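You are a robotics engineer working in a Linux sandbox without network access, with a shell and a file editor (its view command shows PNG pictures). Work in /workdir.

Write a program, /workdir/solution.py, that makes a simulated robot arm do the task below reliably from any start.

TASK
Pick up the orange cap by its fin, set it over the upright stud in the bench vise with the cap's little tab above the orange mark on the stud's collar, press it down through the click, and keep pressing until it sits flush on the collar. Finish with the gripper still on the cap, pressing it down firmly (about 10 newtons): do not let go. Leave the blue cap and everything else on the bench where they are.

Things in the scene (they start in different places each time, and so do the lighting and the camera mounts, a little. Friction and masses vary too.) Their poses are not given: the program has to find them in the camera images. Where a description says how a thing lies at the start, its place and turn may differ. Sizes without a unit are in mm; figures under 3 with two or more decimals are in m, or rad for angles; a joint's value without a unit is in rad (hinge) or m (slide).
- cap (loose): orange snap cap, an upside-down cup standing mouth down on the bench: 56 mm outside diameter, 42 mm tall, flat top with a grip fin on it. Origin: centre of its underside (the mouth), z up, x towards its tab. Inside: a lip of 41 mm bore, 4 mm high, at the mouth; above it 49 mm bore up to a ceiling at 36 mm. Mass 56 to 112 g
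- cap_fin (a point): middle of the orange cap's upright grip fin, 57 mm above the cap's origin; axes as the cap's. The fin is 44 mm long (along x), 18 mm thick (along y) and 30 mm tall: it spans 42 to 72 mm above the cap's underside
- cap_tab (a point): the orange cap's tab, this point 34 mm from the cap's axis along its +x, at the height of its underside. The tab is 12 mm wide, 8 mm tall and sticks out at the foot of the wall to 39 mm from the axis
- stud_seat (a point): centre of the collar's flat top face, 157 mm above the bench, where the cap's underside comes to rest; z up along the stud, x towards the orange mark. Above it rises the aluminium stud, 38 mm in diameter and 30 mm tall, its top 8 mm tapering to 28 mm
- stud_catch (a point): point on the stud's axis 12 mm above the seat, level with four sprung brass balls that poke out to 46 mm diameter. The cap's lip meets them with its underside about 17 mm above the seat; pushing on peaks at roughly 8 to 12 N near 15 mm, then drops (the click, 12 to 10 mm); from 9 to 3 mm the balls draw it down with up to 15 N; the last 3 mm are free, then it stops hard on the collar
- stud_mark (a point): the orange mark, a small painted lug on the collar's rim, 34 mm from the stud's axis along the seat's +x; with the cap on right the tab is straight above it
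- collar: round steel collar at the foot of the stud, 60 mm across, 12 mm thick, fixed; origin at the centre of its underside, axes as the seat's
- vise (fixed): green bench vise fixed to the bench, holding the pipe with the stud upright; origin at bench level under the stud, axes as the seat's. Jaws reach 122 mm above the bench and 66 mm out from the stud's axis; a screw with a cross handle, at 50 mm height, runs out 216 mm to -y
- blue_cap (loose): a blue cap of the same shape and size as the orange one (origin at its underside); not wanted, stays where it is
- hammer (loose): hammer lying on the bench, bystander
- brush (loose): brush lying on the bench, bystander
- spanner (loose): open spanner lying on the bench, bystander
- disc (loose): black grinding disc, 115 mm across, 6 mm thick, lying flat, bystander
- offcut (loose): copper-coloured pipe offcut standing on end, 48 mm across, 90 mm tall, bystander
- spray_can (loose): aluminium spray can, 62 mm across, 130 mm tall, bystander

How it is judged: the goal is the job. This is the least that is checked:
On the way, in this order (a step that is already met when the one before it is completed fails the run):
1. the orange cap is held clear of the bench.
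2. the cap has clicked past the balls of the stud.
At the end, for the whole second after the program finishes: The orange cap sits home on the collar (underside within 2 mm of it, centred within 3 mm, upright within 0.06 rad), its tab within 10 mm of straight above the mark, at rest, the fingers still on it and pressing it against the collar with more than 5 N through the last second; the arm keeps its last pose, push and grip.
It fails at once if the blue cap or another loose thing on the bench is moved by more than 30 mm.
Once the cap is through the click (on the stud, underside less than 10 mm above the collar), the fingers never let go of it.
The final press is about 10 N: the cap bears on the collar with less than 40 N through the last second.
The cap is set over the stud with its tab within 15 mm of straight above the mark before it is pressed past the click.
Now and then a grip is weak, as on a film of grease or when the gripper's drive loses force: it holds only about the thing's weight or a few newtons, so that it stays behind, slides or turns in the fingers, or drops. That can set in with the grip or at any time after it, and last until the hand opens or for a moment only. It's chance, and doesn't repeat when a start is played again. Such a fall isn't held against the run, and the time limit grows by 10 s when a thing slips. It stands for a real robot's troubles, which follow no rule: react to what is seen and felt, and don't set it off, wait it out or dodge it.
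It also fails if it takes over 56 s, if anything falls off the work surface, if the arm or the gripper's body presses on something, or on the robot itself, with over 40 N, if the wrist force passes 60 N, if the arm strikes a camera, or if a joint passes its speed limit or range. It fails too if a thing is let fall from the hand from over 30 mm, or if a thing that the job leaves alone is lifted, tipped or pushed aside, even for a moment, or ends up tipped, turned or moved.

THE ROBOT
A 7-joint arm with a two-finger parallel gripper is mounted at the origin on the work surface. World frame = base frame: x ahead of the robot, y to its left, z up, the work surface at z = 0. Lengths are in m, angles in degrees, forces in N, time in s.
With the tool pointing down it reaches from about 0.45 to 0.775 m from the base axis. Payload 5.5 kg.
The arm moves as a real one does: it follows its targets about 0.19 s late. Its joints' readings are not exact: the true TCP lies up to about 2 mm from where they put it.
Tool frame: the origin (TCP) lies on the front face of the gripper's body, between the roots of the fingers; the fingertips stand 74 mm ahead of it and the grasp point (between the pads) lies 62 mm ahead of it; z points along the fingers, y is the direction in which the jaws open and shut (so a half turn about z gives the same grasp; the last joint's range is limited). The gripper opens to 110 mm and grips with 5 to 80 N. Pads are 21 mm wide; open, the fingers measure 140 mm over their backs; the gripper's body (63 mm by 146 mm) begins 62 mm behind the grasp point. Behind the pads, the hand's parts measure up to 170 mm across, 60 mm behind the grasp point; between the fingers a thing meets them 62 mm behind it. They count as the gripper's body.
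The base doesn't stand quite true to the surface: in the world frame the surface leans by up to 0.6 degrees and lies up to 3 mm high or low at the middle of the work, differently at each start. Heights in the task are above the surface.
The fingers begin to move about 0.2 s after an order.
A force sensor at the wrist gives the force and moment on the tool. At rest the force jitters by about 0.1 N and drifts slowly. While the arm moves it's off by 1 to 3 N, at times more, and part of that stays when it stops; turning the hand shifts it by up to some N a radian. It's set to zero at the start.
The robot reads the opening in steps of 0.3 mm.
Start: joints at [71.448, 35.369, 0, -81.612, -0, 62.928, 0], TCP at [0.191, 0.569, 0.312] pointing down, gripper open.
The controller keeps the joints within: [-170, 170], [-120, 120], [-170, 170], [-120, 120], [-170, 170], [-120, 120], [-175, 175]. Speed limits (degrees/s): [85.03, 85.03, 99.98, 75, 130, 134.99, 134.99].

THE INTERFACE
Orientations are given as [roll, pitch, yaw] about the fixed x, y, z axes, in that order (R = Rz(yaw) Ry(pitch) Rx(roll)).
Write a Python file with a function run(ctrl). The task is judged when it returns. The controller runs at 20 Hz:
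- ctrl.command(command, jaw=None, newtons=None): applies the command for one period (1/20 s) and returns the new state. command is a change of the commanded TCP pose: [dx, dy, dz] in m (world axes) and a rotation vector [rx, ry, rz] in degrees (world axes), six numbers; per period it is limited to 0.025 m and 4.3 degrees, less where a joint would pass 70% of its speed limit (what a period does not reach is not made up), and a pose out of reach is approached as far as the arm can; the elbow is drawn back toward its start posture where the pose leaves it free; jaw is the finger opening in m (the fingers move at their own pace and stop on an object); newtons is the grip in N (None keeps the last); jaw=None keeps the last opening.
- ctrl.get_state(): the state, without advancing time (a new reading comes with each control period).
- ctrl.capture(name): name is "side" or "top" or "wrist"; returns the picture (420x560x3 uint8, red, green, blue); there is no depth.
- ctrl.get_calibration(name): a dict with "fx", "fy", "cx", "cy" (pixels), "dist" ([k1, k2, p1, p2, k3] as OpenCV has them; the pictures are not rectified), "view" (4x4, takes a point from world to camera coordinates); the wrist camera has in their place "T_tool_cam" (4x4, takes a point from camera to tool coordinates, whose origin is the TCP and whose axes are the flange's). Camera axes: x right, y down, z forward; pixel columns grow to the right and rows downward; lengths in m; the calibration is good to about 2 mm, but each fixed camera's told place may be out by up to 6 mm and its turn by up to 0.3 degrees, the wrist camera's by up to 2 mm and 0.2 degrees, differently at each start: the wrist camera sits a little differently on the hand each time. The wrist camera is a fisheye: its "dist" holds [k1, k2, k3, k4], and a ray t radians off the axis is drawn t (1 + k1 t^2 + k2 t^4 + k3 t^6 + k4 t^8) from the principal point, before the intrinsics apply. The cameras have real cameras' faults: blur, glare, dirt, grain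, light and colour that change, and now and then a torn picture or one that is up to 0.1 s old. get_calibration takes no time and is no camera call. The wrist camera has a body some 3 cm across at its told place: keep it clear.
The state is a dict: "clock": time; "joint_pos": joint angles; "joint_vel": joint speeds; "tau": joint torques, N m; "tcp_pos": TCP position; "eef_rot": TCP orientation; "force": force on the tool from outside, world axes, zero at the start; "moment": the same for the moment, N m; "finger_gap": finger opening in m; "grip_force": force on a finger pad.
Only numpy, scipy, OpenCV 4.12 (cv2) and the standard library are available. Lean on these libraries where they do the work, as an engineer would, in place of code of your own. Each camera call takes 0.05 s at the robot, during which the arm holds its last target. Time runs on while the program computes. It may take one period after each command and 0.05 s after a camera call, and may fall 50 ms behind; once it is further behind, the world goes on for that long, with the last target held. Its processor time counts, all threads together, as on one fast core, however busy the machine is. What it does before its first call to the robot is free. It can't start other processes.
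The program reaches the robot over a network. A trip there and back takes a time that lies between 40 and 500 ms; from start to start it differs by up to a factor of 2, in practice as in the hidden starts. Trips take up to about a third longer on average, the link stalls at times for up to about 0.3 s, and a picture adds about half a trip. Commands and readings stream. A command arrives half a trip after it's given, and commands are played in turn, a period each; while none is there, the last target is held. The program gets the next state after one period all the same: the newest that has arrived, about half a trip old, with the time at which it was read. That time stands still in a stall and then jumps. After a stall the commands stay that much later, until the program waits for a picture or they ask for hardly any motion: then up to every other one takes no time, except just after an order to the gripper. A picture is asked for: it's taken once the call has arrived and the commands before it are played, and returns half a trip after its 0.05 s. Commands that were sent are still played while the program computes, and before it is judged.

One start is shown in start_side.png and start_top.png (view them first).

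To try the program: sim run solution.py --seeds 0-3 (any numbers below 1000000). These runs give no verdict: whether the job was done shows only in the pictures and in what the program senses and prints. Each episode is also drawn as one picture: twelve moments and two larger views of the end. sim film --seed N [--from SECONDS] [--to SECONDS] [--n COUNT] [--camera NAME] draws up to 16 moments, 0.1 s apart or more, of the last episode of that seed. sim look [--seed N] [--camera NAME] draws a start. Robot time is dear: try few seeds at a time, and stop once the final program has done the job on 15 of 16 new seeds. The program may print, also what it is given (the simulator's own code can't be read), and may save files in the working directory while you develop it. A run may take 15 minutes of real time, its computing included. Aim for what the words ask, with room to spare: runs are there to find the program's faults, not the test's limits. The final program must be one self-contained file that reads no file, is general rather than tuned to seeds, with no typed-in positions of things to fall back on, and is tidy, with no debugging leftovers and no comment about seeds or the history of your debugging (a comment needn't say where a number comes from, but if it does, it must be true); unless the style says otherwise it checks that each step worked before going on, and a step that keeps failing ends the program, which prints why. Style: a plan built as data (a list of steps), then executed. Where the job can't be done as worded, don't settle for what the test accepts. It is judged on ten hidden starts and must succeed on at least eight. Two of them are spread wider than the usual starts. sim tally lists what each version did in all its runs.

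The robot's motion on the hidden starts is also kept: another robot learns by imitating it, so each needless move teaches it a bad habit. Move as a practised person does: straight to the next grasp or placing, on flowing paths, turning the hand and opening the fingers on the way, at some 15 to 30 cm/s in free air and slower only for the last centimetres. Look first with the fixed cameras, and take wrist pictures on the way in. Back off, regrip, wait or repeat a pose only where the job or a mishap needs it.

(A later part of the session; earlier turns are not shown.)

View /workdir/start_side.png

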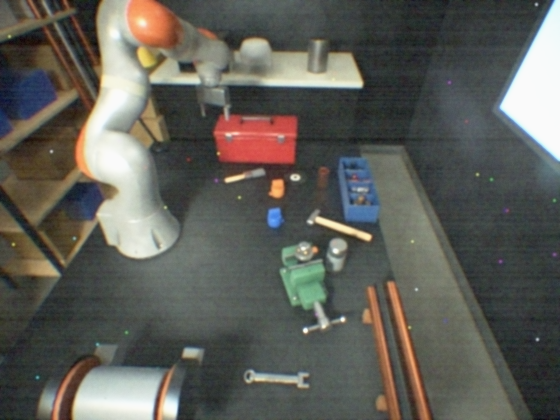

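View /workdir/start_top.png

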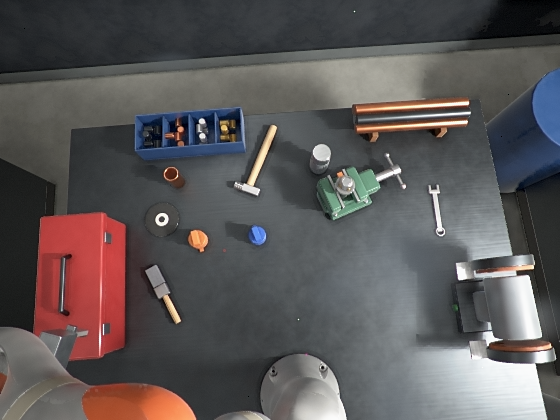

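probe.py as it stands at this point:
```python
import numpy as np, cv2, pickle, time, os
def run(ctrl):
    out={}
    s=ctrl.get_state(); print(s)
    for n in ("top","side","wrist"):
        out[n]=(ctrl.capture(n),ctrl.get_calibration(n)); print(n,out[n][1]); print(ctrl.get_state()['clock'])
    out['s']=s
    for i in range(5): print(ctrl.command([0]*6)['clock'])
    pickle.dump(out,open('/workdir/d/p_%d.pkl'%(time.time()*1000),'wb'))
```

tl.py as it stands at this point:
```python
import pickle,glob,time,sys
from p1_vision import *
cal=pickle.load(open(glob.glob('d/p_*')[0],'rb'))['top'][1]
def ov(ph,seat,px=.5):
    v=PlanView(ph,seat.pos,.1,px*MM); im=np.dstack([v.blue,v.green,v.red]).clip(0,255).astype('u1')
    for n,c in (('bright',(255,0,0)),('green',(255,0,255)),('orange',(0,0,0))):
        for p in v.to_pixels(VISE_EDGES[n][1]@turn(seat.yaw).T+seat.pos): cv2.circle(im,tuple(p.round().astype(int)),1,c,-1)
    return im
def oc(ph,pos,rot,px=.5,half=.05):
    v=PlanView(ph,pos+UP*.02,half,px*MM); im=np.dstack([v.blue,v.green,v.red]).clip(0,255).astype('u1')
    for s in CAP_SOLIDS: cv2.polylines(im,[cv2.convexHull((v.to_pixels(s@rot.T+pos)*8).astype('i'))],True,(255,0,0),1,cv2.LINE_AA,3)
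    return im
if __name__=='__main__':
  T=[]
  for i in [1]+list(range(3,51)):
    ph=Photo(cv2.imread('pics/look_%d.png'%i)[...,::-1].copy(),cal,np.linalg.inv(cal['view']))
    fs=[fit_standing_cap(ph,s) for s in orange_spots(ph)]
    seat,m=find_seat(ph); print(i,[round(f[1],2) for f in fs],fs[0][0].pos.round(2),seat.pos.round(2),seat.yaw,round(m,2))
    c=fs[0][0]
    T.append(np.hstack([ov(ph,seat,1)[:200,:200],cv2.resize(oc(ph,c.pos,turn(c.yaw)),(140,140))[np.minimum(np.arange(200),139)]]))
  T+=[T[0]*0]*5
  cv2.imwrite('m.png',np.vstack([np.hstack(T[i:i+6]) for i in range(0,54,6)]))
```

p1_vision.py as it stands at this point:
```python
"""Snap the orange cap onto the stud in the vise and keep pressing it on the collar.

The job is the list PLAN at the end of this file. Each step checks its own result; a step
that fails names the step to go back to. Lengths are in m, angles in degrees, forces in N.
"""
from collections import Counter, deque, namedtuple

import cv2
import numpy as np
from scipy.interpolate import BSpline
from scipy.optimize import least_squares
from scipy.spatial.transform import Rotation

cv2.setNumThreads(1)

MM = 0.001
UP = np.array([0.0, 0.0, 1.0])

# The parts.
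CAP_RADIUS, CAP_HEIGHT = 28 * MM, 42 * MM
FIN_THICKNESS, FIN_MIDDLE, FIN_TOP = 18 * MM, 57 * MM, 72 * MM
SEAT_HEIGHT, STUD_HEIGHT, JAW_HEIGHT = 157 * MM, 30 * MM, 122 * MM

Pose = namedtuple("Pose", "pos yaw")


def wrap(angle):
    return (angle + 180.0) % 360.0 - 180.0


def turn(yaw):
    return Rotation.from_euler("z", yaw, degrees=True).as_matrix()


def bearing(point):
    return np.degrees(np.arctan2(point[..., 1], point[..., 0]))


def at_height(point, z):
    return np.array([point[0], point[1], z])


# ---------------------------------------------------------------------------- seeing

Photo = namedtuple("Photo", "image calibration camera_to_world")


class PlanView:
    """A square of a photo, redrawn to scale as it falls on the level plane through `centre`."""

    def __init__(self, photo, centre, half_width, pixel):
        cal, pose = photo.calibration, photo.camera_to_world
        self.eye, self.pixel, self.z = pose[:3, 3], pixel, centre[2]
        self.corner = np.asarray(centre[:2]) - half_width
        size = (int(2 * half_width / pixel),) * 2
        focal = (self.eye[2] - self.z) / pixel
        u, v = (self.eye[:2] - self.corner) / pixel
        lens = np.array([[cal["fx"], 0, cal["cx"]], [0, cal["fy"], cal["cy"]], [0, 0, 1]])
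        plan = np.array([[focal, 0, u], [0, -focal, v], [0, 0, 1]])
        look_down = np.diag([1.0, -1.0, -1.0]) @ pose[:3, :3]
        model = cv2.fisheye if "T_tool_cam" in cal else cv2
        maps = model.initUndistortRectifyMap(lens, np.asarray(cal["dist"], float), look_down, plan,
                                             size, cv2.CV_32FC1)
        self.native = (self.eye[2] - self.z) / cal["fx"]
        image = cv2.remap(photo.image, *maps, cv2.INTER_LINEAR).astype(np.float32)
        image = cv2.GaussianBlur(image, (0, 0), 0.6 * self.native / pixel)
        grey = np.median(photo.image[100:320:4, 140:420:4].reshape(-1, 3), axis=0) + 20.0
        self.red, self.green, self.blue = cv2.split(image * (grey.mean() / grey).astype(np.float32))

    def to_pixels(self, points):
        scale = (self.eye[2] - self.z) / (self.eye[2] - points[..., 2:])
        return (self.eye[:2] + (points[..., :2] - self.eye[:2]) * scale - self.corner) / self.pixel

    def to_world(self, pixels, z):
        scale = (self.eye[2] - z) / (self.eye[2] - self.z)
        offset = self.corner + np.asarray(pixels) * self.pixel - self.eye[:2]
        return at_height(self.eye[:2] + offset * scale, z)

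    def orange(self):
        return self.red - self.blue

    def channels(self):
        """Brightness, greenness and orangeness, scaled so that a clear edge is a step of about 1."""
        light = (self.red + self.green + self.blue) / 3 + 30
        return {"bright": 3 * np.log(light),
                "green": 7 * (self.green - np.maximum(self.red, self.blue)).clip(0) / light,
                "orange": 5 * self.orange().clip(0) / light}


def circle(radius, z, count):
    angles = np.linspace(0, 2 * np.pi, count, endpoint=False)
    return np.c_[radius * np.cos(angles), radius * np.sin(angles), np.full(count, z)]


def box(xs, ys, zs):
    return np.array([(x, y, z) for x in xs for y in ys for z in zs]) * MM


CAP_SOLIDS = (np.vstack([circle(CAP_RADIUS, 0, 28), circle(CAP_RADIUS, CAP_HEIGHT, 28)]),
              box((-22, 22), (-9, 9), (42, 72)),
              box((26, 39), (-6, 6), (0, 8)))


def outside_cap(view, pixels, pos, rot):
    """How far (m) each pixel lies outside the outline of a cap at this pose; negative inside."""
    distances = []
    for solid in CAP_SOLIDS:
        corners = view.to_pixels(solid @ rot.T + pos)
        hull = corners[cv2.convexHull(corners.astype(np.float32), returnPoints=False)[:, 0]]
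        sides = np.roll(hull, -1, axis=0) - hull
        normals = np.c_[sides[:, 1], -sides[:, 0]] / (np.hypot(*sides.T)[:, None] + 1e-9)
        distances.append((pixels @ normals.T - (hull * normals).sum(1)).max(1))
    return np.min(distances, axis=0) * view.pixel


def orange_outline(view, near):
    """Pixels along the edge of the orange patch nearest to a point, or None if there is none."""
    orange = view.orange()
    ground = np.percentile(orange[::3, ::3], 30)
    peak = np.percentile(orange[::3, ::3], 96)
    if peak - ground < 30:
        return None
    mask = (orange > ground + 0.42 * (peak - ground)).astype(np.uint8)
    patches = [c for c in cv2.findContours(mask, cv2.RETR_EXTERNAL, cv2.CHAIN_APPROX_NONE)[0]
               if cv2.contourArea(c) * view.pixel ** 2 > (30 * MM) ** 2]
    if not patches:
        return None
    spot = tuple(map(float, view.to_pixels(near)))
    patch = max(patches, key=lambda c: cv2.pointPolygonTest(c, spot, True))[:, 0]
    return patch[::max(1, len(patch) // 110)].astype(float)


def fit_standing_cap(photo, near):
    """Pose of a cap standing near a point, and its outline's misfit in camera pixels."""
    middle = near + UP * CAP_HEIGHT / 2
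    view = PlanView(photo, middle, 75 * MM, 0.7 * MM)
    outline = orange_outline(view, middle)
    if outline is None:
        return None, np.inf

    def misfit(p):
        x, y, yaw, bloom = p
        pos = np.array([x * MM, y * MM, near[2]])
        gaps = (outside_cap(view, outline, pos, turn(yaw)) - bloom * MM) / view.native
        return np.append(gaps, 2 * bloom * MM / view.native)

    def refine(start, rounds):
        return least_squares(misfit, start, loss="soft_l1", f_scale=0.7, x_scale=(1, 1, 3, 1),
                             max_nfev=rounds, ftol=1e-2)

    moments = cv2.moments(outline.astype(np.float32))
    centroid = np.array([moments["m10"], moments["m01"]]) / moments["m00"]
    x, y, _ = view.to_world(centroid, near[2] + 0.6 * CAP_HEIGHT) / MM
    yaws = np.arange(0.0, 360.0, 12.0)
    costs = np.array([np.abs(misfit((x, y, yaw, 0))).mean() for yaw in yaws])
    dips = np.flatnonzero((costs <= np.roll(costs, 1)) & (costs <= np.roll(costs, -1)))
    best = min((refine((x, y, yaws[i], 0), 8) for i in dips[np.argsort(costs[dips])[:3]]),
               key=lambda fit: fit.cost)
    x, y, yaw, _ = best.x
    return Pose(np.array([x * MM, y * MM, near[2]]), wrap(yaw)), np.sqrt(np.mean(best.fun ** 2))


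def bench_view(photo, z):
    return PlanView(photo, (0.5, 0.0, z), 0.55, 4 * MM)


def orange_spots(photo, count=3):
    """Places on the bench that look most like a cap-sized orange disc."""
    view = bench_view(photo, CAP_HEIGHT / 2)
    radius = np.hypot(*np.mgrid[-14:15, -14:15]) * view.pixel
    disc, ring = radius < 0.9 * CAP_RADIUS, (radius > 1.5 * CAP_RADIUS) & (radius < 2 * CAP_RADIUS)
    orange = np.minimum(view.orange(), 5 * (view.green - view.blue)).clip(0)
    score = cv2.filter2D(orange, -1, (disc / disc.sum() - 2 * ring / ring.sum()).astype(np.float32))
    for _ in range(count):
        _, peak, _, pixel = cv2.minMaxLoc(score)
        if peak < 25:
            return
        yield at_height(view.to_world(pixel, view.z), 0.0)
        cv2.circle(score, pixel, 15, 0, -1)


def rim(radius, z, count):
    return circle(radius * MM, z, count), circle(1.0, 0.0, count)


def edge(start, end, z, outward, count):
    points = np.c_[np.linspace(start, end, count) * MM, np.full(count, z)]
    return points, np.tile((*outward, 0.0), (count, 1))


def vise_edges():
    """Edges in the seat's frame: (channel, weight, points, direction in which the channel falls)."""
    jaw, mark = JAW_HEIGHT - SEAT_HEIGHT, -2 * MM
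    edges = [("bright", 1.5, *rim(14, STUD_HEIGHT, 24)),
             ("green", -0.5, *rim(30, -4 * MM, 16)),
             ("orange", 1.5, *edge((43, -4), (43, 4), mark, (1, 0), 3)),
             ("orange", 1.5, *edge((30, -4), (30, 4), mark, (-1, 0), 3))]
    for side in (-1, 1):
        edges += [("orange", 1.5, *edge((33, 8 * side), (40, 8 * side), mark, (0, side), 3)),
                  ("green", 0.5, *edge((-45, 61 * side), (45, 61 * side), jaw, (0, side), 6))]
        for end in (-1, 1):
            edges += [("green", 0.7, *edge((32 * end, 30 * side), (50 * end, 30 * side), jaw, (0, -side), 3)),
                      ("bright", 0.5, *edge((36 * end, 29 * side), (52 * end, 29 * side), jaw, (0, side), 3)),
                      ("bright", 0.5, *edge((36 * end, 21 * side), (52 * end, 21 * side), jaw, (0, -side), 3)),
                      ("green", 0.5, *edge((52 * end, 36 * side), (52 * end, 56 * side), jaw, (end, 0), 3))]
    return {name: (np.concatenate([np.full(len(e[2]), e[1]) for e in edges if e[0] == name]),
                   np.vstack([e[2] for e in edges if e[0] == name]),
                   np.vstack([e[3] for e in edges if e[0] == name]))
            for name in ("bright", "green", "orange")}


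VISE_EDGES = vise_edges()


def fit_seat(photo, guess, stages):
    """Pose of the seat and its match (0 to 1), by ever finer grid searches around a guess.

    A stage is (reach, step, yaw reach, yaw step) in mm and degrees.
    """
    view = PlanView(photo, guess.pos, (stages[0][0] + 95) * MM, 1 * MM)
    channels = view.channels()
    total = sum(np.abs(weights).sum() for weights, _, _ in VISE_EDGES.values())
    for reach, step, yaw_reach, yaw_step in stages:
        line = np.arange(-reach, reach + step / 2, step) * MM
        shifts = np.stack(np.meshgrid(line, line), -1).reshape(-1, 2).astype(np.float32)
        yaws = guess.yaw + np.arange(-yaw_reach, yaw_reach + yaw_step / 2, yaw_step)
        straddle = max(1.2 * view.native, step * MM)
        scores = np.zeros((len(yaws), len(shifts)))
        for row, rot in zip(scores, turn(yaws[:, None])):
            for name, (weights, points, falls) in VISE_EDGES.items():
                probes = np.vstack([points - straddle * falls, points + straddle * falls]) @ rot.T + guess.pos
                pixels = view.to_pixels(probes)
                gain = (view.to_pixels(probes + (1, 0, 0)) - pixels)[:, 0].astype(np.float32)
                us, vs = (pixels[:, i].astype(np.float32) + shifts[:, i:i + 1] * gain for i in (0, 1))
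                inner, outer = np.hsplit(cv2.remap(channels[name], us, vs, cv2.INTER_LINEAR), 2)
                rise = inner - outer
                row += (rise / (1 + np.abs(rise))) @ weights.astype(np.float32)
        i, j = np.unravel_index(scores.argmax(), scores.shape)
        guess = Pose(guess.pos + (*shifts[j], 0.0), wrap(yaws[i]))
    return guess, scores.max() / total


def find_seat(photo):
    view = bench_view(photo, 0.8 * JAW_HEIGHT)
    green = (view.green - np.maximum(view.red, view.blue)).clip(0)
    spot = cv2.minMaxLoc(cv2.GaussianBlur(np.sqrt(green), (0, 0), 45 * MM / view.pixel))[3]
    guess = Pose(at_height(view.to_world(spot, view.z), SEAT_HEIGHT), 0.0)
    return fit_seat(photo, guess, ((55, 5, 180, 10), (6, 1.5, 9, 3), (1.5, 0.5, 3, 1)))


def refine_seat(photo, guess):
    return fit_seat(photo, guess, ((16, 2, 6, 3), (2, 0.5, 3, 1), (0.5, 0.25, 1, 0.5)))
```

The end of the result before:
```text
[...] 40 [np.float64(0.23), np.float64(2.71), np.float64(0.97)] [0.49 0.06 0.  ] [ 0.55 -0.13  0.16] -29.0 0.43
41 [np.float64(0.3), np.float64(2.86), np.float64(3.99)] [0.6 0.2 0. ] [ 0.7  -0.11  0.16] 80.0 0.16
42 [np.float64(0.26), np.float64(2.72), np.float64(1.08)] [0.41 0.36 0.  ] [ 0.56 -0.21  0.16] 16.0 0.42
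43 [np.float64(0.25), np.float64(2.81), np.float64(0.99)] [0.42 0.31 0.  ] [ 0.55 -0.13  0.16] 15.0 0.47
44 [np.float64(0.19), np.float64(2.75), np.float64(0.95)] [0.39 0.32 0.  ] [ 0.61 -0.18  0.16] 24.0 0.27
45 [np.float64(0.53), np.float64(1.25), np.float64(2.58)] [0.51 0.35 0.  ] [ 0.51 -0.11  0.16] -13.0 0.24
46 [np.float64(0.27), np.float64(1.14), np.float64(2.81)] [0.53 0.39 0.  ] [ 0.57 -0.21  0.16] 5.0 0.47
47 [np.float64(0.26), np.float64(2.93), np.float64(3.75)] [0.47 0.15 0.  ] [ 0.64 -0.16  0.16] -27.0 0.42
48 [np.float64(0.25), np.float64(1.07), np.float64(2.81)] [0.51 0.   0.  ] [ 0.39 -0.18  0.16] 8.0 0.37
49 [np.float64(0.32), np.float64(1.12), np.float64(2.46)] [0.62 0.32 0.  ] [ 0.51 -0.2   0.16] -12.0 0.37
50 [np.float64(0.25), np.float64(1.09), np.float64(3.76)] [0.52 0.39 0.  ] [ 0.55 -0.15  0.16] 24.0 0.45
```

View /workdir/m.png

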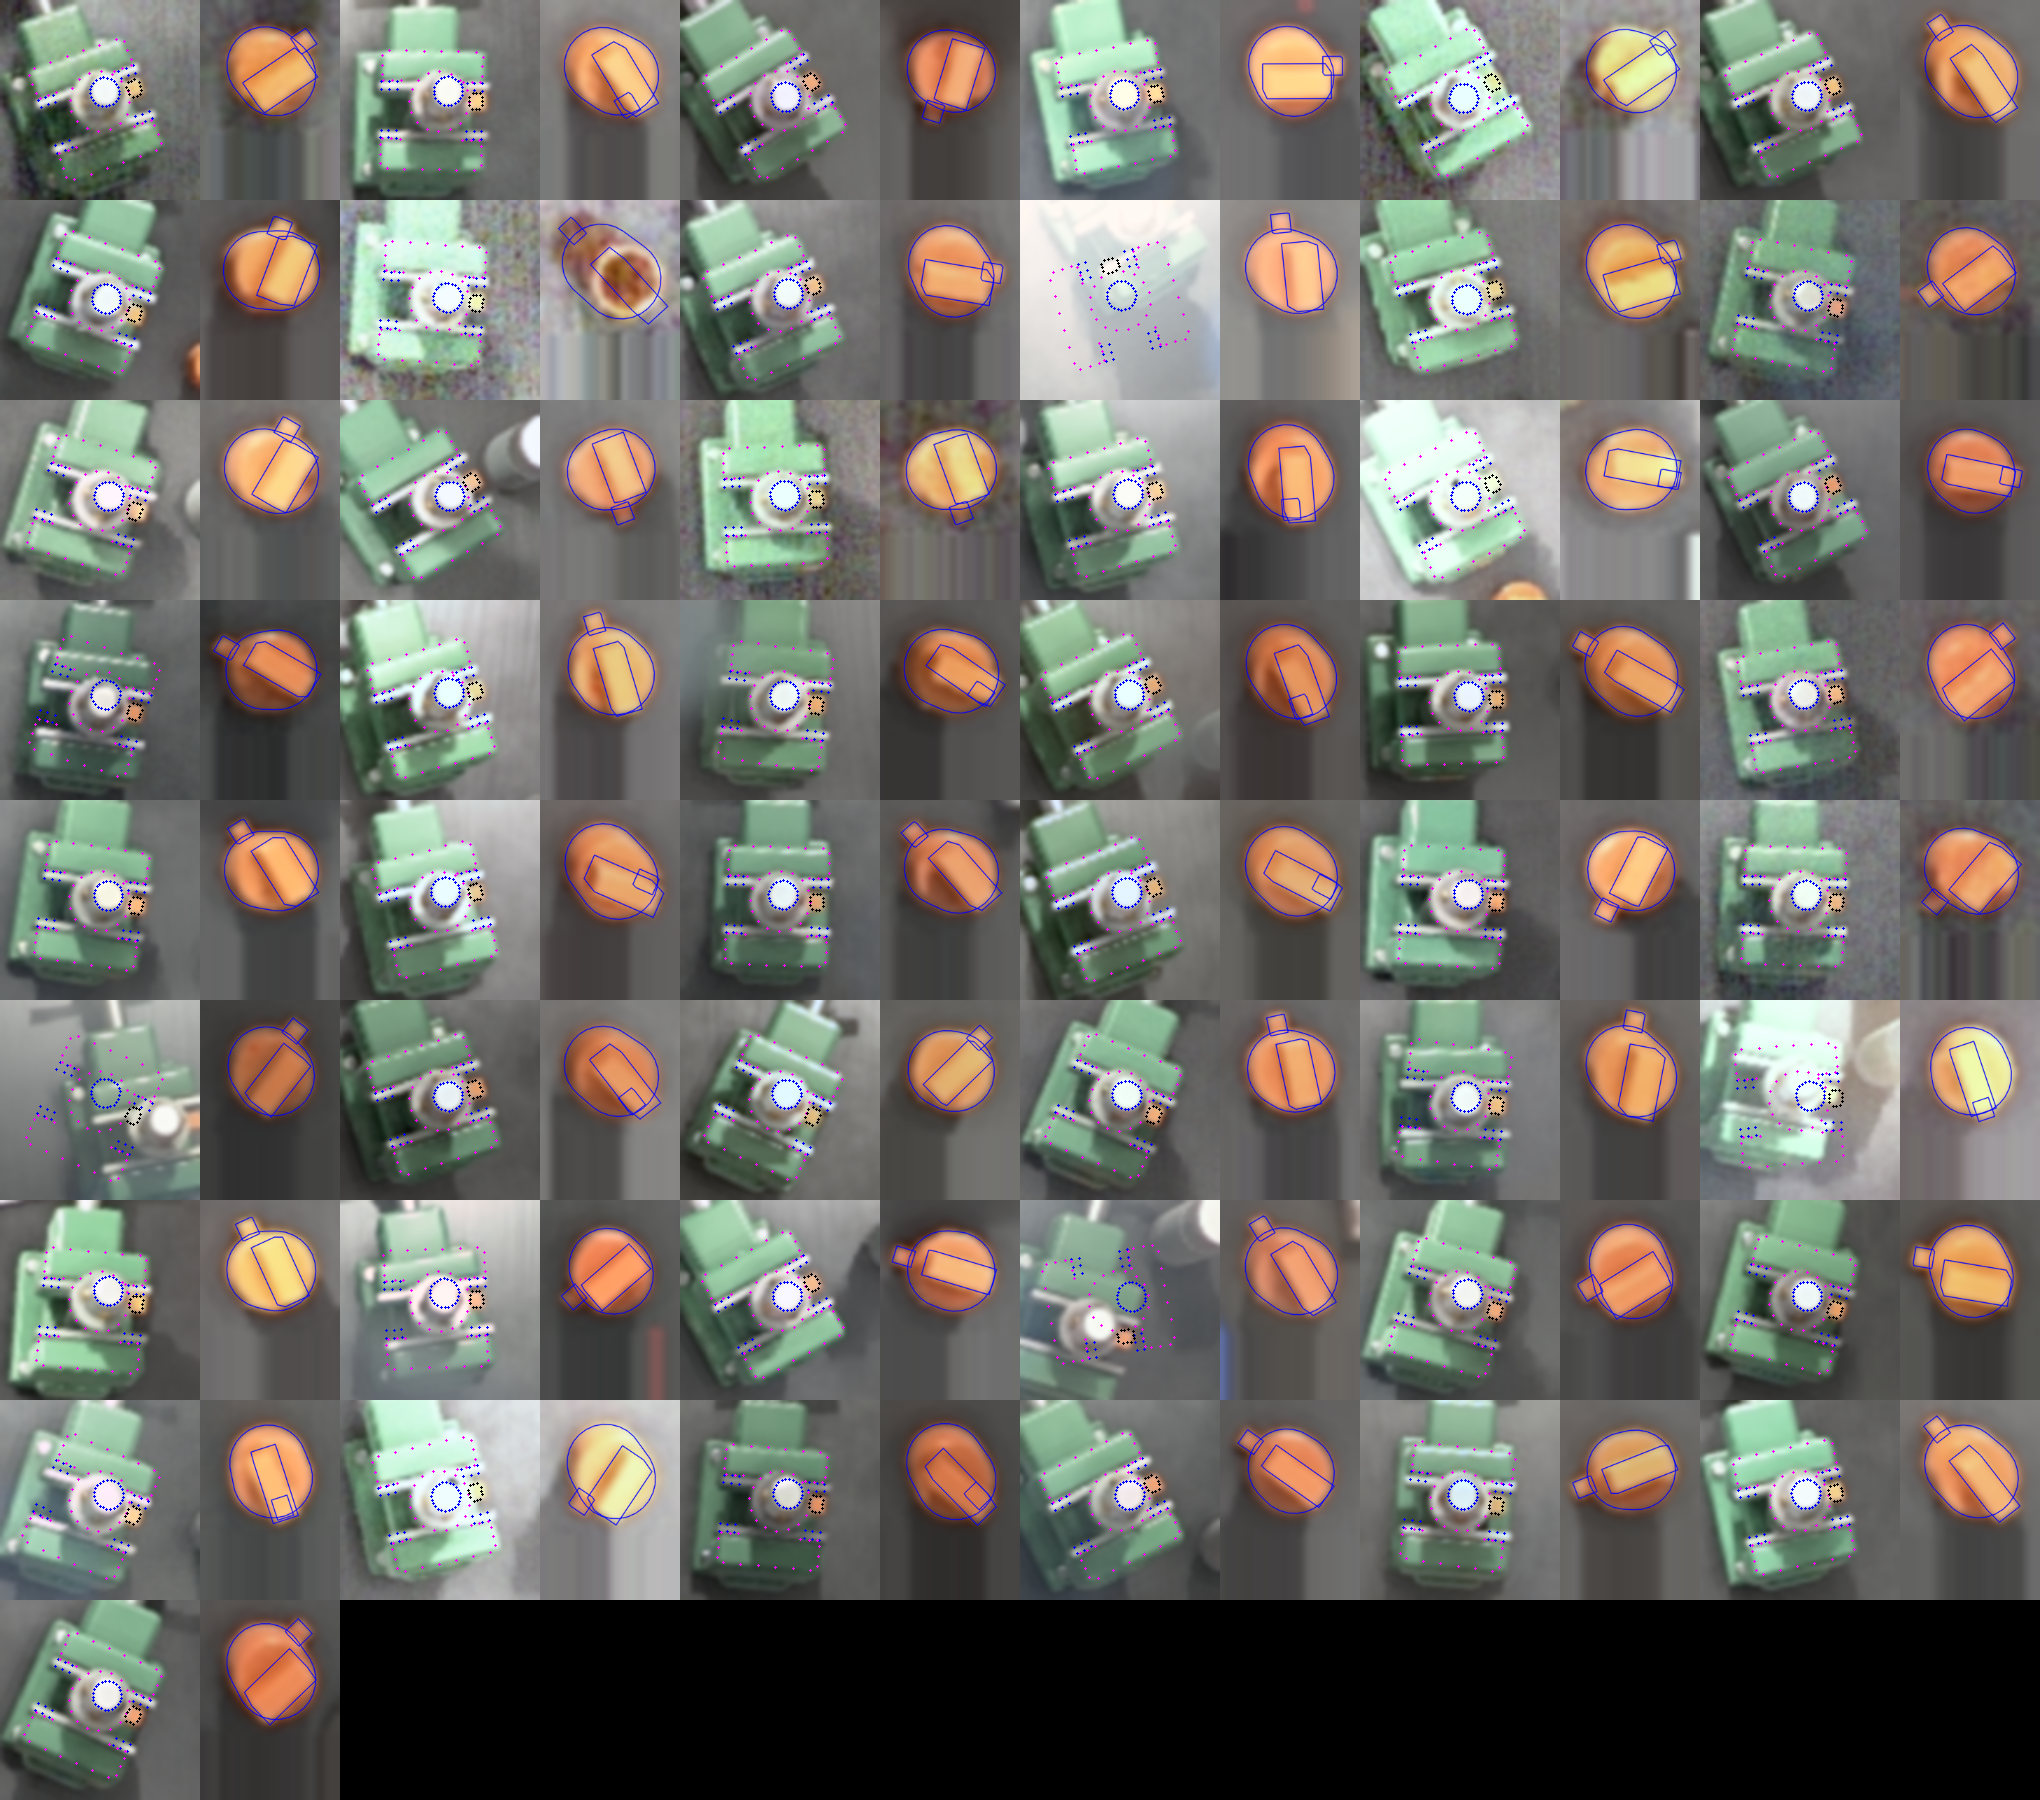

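```bash
cd /workdir; cat > probe.py <<'E'
import pickle,time
def run(ctrl):
    out={n:(ctrl.capture(n),ctrl.get_calibration(n)) for n in ("top","side")}
    out['top2']=(ctrl.capture('top'),0)
    pickle.dump(out,open('/workdir/d/q_%d.pkl'%(time.time()*1000),'wb'))
E
for s in 10 12 33 38 42 19; do sim run probe.py --seeds $s | head -1; done; python3 -c "
import pickle,glob,cv2,numpy as np
R=[np.vstack([pickle.load(open(f,'rb'))[n][0][60:360,100:480,::-1] for n in ('top','top2','side')]) for f in sorted(glob.glob('d/q_*'))]
cv2.imwrite('m.png',np.hstack(R))"
```

View /workdir/m.png

```text
seed 10: ran (1.72 s)
seed 12: ran (1.74 s)
seed 33: ran (1.82 s)
seed 38: ran (1.82 s)
seed 42: ran (1.82 s)
seed 19: ran (1.71 s)
```

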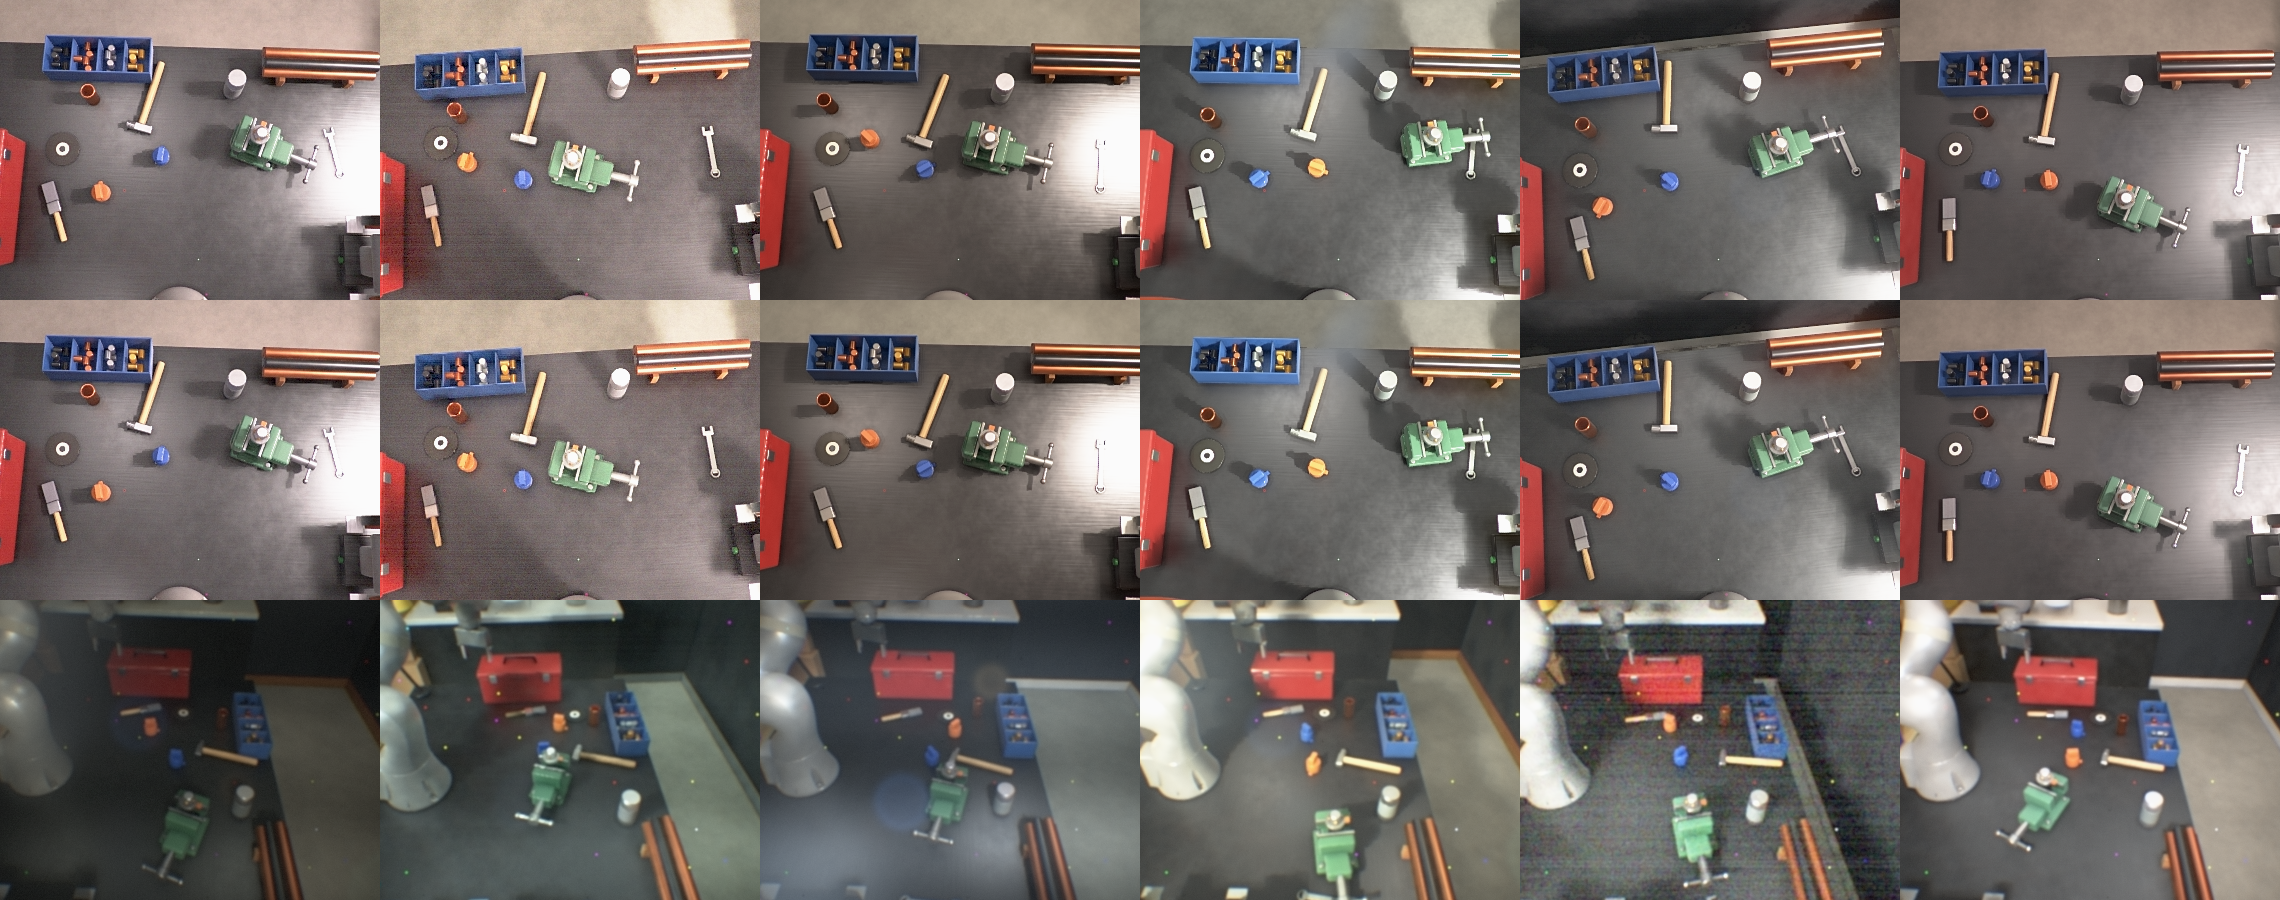

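```bash
cd /workdir; for s in 9 11 32 37 41; do sim run probe.py --seeds $s | head -1; done; python3 -c "
import pickle,glob,cv2,numpy as np
R=[np.vstack([pickle.load(open(f,'rb'))[n][0][60:360,100:480,::-1] for n in ('top','top2','side')]) for f in sorted(glob.glob('d/q_*'))[-5:]]
cv2.imwrite('m.png',np.hstack(R))"
```

View /workdir/m.png

```text
seed 9: ran (1.91 s)
seed 11: ran (1.71 s)
seed 32: ran (1.89 s)
seed 37: ran (1.89 s)
seed 41: ran (1.92 s)
```

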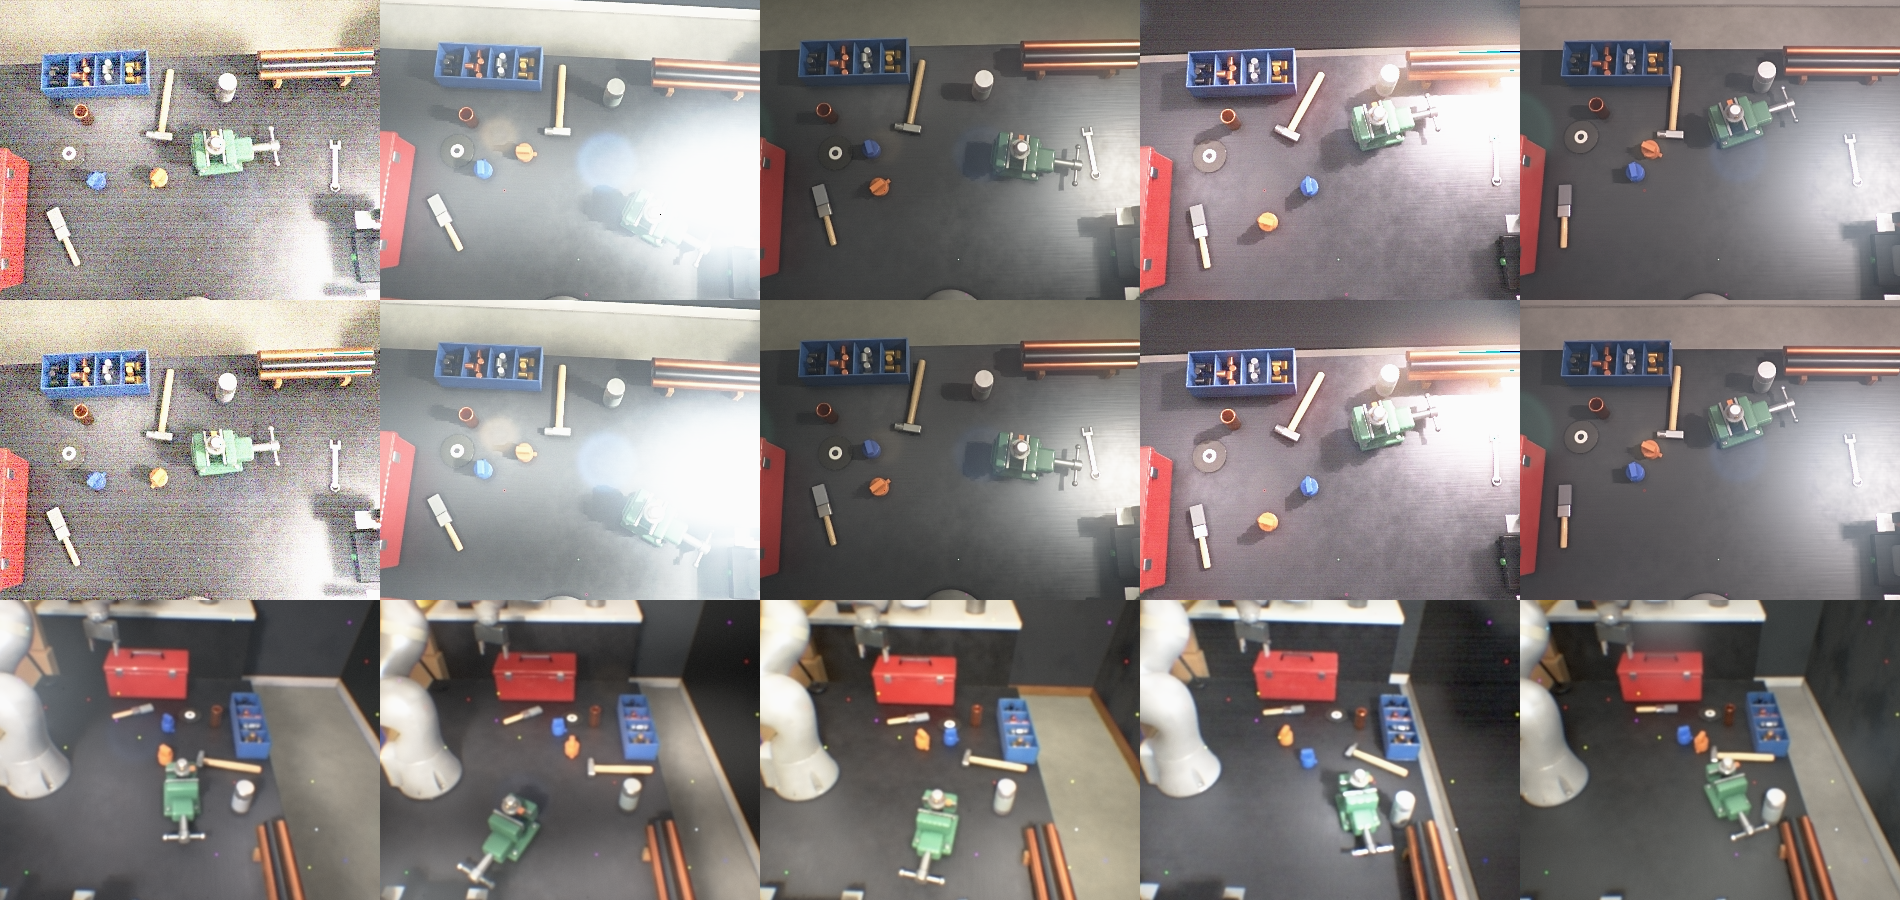

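```bash
cd /workdir; python3 - <<'E'
s=open('p1_vision.py').read()
s=s.replace('''    def channels(self):''','''    def greenness(self):
        return (self.green - np.maximum(self.red, (self.red + self.blue) / 2)).clip(0)

    def channels(self):''')
s=s.replace('7 * (self.green - np.maximum(self.red, self.blue)).clip(0) / light','5 * self.greenness() / light')
s=s.replace('''    green = (view.green - np.maximum(view.red, view.blue)).clip(0)
    spot = cv2.minMaxLoc(cv2.GaussianBlur(np.sqrt(green), (0, 0), 45 * MM / view.pixel))[3]''','''    green = view.greenness()
    green = (green - np.median(green) - 3).clip(0, 30)
    spot = cv2.minMaxLoc(cv2.GaussianBlur(green, (0, 0), 45 * MM / view.pixel))[3]''')
s=s.replace("((55, 5, 180, 10)","((75, 5, 180, 10)")
s=s.replace("orange = np.minimum(view.orange(), 5 * (view.green - view.blue)).clip(0)","orange = np.minimum(view.orange(), 5 * (view.green - view.blue)).clip(0) * view.red / 255")
s=s.replace("yield at_height(view.to_world(pixel, view.z), 0.0)","print('  peak',round(peak),end=''); yield at_height(view.to_world(pixel, view.z), 0.0)").replace("peak < 25","peak < 10")
open('p1_vision.py','w').write(s)
E
cat > tq.py <<'E'
from tl import *
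T=[]
for f in sorted(glob.glob('d/q_*')):
  L=pickle.load(open(f,'rb')); r=[]
  for n in ('top','side'):
    im,c=L[n]; ph=Photo(im,c,np.linalg.inv(c['view']))
    fs=[fit_standing_cap(ph,s) for s in orange_spots(ph)]
    seat,m=find_seat(ph); print(n,[(float(round(f[1],2)),f[0].pos[:2].round(3).tolist(),round(f[0].yaw)) for f in fs if f[0]],seat.pos.round(3),seat.yaw,round(m,2))
    r.append(ov(ph,seat,1)[:200,:200])
  T.append(np.vstack(r))
cv2.imwrite('m.png',np.hstack(T))
E
python3 tl.py | sed 's/np.float64//g'; python3 tq.py
```

View /workdir/m.png

```text
  peak 126  peak 51  peak 371 [(0.28), (2.49), (3.6)] [0.52 0.24 0.  ] [ 0.46 -0.27  0.16] -20.0 0.4
  peak 111  peak 41  peak 373 [(0.2), (2.87), (3.78)] [0.64 0.21 0.  ] [ 0.58 -0.31  0.16] 1.0 0.4
  peak 107  peak 34  peak 304 [(0.26), (2.67), (3.99)] [0.51 0.1  0.  ] [ 0.49 -0.1   0.16] -31.0 0.44
  peak 128  peak 42  peak 315 [(0.24), (2.58), (3.3)] [0.45 0.27 0.  ] [ 0.45 -0.19  0.16] -11.0 0.36
  peak 69  peak 43  peak 416 [(0.38), (1.12), (2.91)] [0.55 0.12 0.  ] [ 0.42 -0.05  0.16] -29.0 0.34
  peak 103  peak 40  peak 287 [(0.36), (2.78), (3.94)] [0.61 0.31 0.  ] [ 0.54 -0.13  0.16] -24.0 0.41
  peak 118  peak 38  peak 328 [(0.36), (4.0), (2.84)] [0.68 0.03 0.  ] [ 0.52 -0.04  0.16] 20.0 0.41
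  peak 61  peak 49  peak 369 [(1.0), (1.25), (2.55)] [0.5  0.11 0.  ] [ 0.57 -0.08  0.16] 4.0 0.26
  peak 113  peak 46  peak 3710 [(0.28), (2.89), (1.01)] [0.45 0.3  0.  ] [ 0.59 -0.21  0.16] -24.0 0.39
  peak 108  peak 31  peak 3111 [(0.24), (2.87), (3.29)] [0.58 0.15 0.  ] [ 0.34 -0.15  0.16] -105.0 0.07
  peak 106  peak 48  peak 4612 [(0.26), (1.1), (2.44)] [0.56 0.34 0.  ] [ 0.53 -0.01  0.16] -16.0 0.33
  peak 113  peak 35  peak 3113 [(0.3), (2.72), (2.91)] [0.5 0.2 0. ] [ 0.58 -0.14  0.16] 11.0 0.42
  peak 117  peak 46  peak 3314 [(0.28), (2.87), (3.78)] [0.64 0.15 0.  ] [ 0.61 -0.13  0.16] 17.0 0.36
  peak 106  peak 42  peak 2815 [(0.22), (2.61), (3.22)] [ 0.5  -0.04  0.  ] [ 0.64 -0.13  0.16] -30.0 0.4
  peak 94  peak 44  peak 3516 [(0.41), (2.61), (3.39)] [ 0.56 -0.01  0.  ] [ 0.46 -0.15  0.16] -2.0 0.36
  peak 124  peak 46  peak 2917 [(0.24), (2.8), (4.17)] [0.46 0.34 0.  ] [ 0.58 -0.2   0.16] -16.0 0.35
  peak 96  peak 50  peak 3818 [(0.36), (1.14), (2.65)] [ 0.58 -0.02  0.  ] [ 0.47 -0.11  0.16] -1.0 0.17
  peak 104  peak 33  peak 2619 [(0.24), (2.88), (3.4)] [0.49 0.14 0.  ] [ 0.41 -0.1   0.16] -26.0 0.49
  peak 91  peak 42  peak 4220 [(0.32), (3.91), (3.63)] [ 0.57 -0.    0.  ] [ 0.49 -0.17  0.16] 8.0 0.47
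  peak 99  peak 39  peak 3621 [(0.31), (1.08), (2.68)] [0.47 0.21 0.  ] [ 0.61 -0.25  0.16] -16.0 0.35
  peak 100  peak 46  peak 2722 [(0.25), (2.99), (3.46)] [0.65 0.13 0.  ] [ 0.44 -0.15  0.16] 3.0 0.45
  peak 97  peak 31  peak 3023 [(0.26), (3.78), (3.01)] [0.56 0.35 0.  ] [ 0.62 -0.18  0.16] -26.0 0.41
  peak 103  peak 32  peak 3124 [(0.31), (3.61), (3.43)] [0.61 0.26 0.  ] [ 0.61 -0.12  0.16] -3.0 0.42
  peak 125  peak 42  peak 4225 [(0.27), (3.73), (2.76)] [0.48 0.35 0.  ] [ 0.44 -0.19  0.16] -10.0 0.43
  peak 127  peak 39  peak 3726 [(0.29), (3.9), (3.89)] [0.63 0.05 0.  ] [ 0.59 -0.15  0.16] 8.0 0.44
  peak 104  peak 40  peak 3427 [(0.3), (2.74), (1.0)] [0.61 0.38 0.  ] [ 0.48 -0.28  0.16] -13.0 0.38
  peak 87  peak 23  peak 2128 [(0.37), (2.92), (3.72)] [0.63 0.14 0.  ] [ 0.4  -0.17  0.16] 2.0 0.44
  peak 94  peak 28  peak 2829 [(0.23), (3.68), (4.07)] [0.59 0.25 0.  ] [ 0.54 -0.26  0.16] -22.0 0.38
  peak 118  peak 37  peak 3630 [(0.27), (3.29), (1.07)] [0.49 0.04 0.  ] [ 0.59 -0.19  0.16] 3.0 0.43
  peak 115  peak 35  peak 2431 [(0.36), (2.71), (3.64)] [0.63 0.18 0.  ] [ 0.51 -0.17  0.16] 2.0 0.42
  peak 76  peak 23  peak 2032 [(0.35), (3.89), (3.22)] [0.47 0.24 0.  ] [ 0.55 -0.21  0.16] -11.0 0.4
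  peak 99  peak 32  peak 2733 [(0.23), (2.91), (4.33)] [0.64 0.27 0.  ] [ 0.58 -0.12  0.16] -18.0 0.44
  peak 98  peak 31  peak 2534 [(0.21), (2.72), (4.01)] [0.47 0.07 0.  ] [ 0.53 -0.2   0.16] 25.0 0.39
  peak 119  peak 37  peak 3535 [(0.19), (2.76), (1.07)] [0.49 0.1  0.  ] [ 0.54 -0.16  0.16] 23.0 0.41
  peak 118  peak 63  peak 3436 [(0.31), (4.08), (2.62)] [0.56 0.29 0.  ] [ 0.51 -0.11  0.16] 1.0 0.42
  peak 81  peak 43  peak 4137 [(0.55), (0.91), (2.77)] [0.35 0.21 0.  ] [ 0.59 -0.12  0.16] 141.0 0.14
  peak 115  peak 51  peak 3538 [(0.28), (2.61), (3.68)] [0.53 0.04 0.  ] [ 0.59 -0.31  0.16] 5.0 0.37
  peak 136  peak 47  peak 3039 [(0.27), (2.61), (3.05)] [0.43 0.17 0.  ] [ 0.45 -0.23  0.16] -9.0 0.38
  peak 103  peak 39  peak 2840 [(0.23), (2.71), (3.45)] [0.49 0.06 0.  ] [ 0.55 -0.13  0.16] -29.0 0.42
  peak 88  peak 29  peak 2841 [(0.29), (3.99), (2.86)] [0.6 0.2 0. ] [ 0.67 -0.08  0.16] 16.0 0.42
  peak 123  peak 35  peak 3442 [(0.26), (3.76), (2.73)] [0.41 0.36 0.  ] [ 0.56 -0.21  0.16] 16.0 0.41
  peak 121  peak 35  peak 2943 [(0.25), (2.79), (4.72)] [0.42 0.31 0.  ] [ 0.55 -0.13  0.16] 15.0 0.46
  peak 127  peak 36  peak 3544 [(0.19), (2.75), (3.9)] [0.39 0.32 0.  ] [ 0.61 -0.18  0.16] 17.0 0.37
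  peak 79  peak 54  peak 5045 [(0.53), (2.58), (1.26)] [0.51 0.35 0.  ] [ 0.5  -0.11  0.16] -13.0 0.23
  peak 94  peak 30  peak 3046 [(0.26), (3.88), (3.76)] [0.53 0.39 0.  ] [ 0.57 -0.21  0.16] 5.0 0.46
  peak 106  peak 33  peak 3247 [(0.26), (2.73), (2.89)] [0.47 0.15 0.  ] [ 0.64 -0.16  0.16] -27.0 0.42
  peak 80  peak 31  peak 2948 [(0.25), (2.81), (1.03)] [0.51 0.   0.  ] [ 0.39 -0.17  0.16] 5.0 0.42
  peak 110  peak 37  peak 3649 [(0.32), (3.71), (2.48)] [0.62 0.32 0.  ] [ 0.51 -0.2   0.16] -12.0 0.37
  peak 126  peak 32  peak 3250 [(0.25), (3.96), (3.7)] [0.52 0.39 0.  ] [ 0.55 -0.15  0.16] 24.0 0.44
  peak 112  peak 46  peak 37top [(0.28, [0.415, 0.268], 12), (2.79, [0.883, 0.176], -146), (0.96, [0.757, 0.331], -143)] [ 0.593 -0.229  0.157] -20.0 0.4
  peak 24  peak 18  peak 12side [(1.07, [0.409, 0.285], 31), (1.29, [0.406, 0.309], 100), (5.02, [0.83, 0.128], 178)] [ 0.594 -0.222  0.157] -21.0 0.29
  peak 108  peak 55  peak 46top [(0.26, [0.566, 0.329], -18), (4.0, [0.01, 0.39], -132), (2.42, [0.884, 0.181], -143)] [ 0.524 -0.014  0.157] -18.0 0.34
  peak 56  peak 37  peak 27side [(0.96, [0.554, 0.342], -36), (0.91, [0.555, 0.333], 90), (4.05, [0.837, -0.318], -68)] [ 0.519 -0.014  0.157] -18.0 0.27
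  peak 100  peak 31  peak 26top [(0.22, [0.596, 0.269], 49), (2.84, [0.882, 0.178], -144), (3.54, [0.767, 0.038], 151)] [ 0.571 -0.108  0.157] -15.0 0.46
  peak 41  peak 36  peak 20side [(0.82, [0.594, 0.262], -158), (1.22, [0.596, 0.289], -92), (5.1, [0.294, 0.355], 180)] [ 0.571 -0.115  0.157] -12.0 0.24
  peak 115  peak 51  peak 35top [(0.29, [0.507, 0.053], -110), (2.53, [0.887, 0.18], -142), (3.6, [0.919, -0.33], 64)] [ 0.588 -0.295  0.157] 8.0 0.37
  peak 65  peak 36  peak 30side [(0.79, [0.504, 0.058], -109), (3.78, [0.844, -0.322], -71), (5.11, [0.811, 0.074], -31)] [ 0.591 -0.291  0.157] 7.0 0.26
  peak 122  peak 67  peak 35top [(0.28, [0.429, 0.339], 145), (3.85, [0.013, 0.387], -131), (3.86, [0.917, -0.339], 62)] [ 0.534 -0.226  0.157] 11.0 0.42
  peak 56  peak 42  peak 40side [(1.07, [0.424, 0.358], -84), (1.38, [0.426, 0.371], -174), (3.86, [0.845, -0.321], -69)] [ 0.536 -0.217  0.157] 11.0 0.25
  peak 101  peak 38  peak 33top [(0.22, [0.498, 0.121], 11), (3.8, [0.002, 0.421], -132), (2.88, [0.885, 0.186], -144)] [ 0.42  -0.11   0.157] -25.0 0.49
  peak 71  peak 36  peak 36side [(0.64, [0.496, 0.116], 6), (5.52, [0.034, -0.576], 65), (1.84, [0.494, 0.137], 93)] [ 0.417 -0.116  0.157] -25.0 0.24
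  peak 59  peak 41  peak 33top [(1.17, [0.507, 0.098], 137), (1.28, [0.741, 0.351], -158), (4.64, [0.486, 0.568], 161)] [ 0.58  -0.082  0.157] 5.0 0.23
  peak 75  peak 46  peak 38side [(0.83, [0.495, 0.099], 146), (6.32, [0.22, 0.609], -6), (5.11, [0.83, 0.076], -29)] [ 0.57  -0.086  0.157] 4.0 0.25
  peak 69  peak 32  peak 30top [(0.26, [0.567, 0.158], -90), (2.8, [0.875, 0.178], -144), (3.18, [0.875, 0.353], -171)] [ 0.355 -0.162  0.157] -100.0 0.05
  peak 53  peak 36  peak 36side [(1.08, [0.574, 0.148], -173), (1.34, [0.575, 0.169], -72), (3.96, [0.843, -0.332], -70)] [ 0.387 -0.249  0.157] -27.0 0.27
  peak 78  peak 25  peak 20top [(0.31, [0.445, 0.228], -51), (3.86, [0.917, -0.33], 58), (3.21, [0.827, 0.091], 160)] [ 0.531 -0.208  0.157] -10.0 0.44
  peak 43  peak 35  peak 35side [(1.66, [0.446, 0.227], -72), (3.8, [0.844, -0.325], -73), (3.04, [0.92, -0.254], -58)] [ 0.533 -0.21   0.157] -11.0 0.24
  peak 79  peak 42  peak 41top [(0.51, [0.367, 0.214], 72), (0.91, [0.715, 0.344], -143), (2.66, [0.886, 0.178], -137)] [ 0.675 -0.12   0.157] -3.0 0.12
  peak 58  peak 50  peak 43side [(1.0, [0.366, 0.203], 169), (5.68, [0.028, -0.556], -130), (3.66, [0.21, 0.574], -50)] [ 0.608 -0.174  0.157] -10.0 0.19
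  peak 87  peak 29  peak 28top [(0.31, [0.57, 0.19], -119), (3.71, [0.308, 0.42], 172), (2.8, [0.879, 0.185], -142)] [ 0.651 -0.075  0.157] 19.0 0.43
  peak 68  peak 30  peak 29side [(1.01, [0.573, 0.185], -115), (1.5, [0.574, 0.207], 88), (6.73, [0.309, 0.489], -166)] [ 0.655 -0.088  0.157] 9.0 0.18
```

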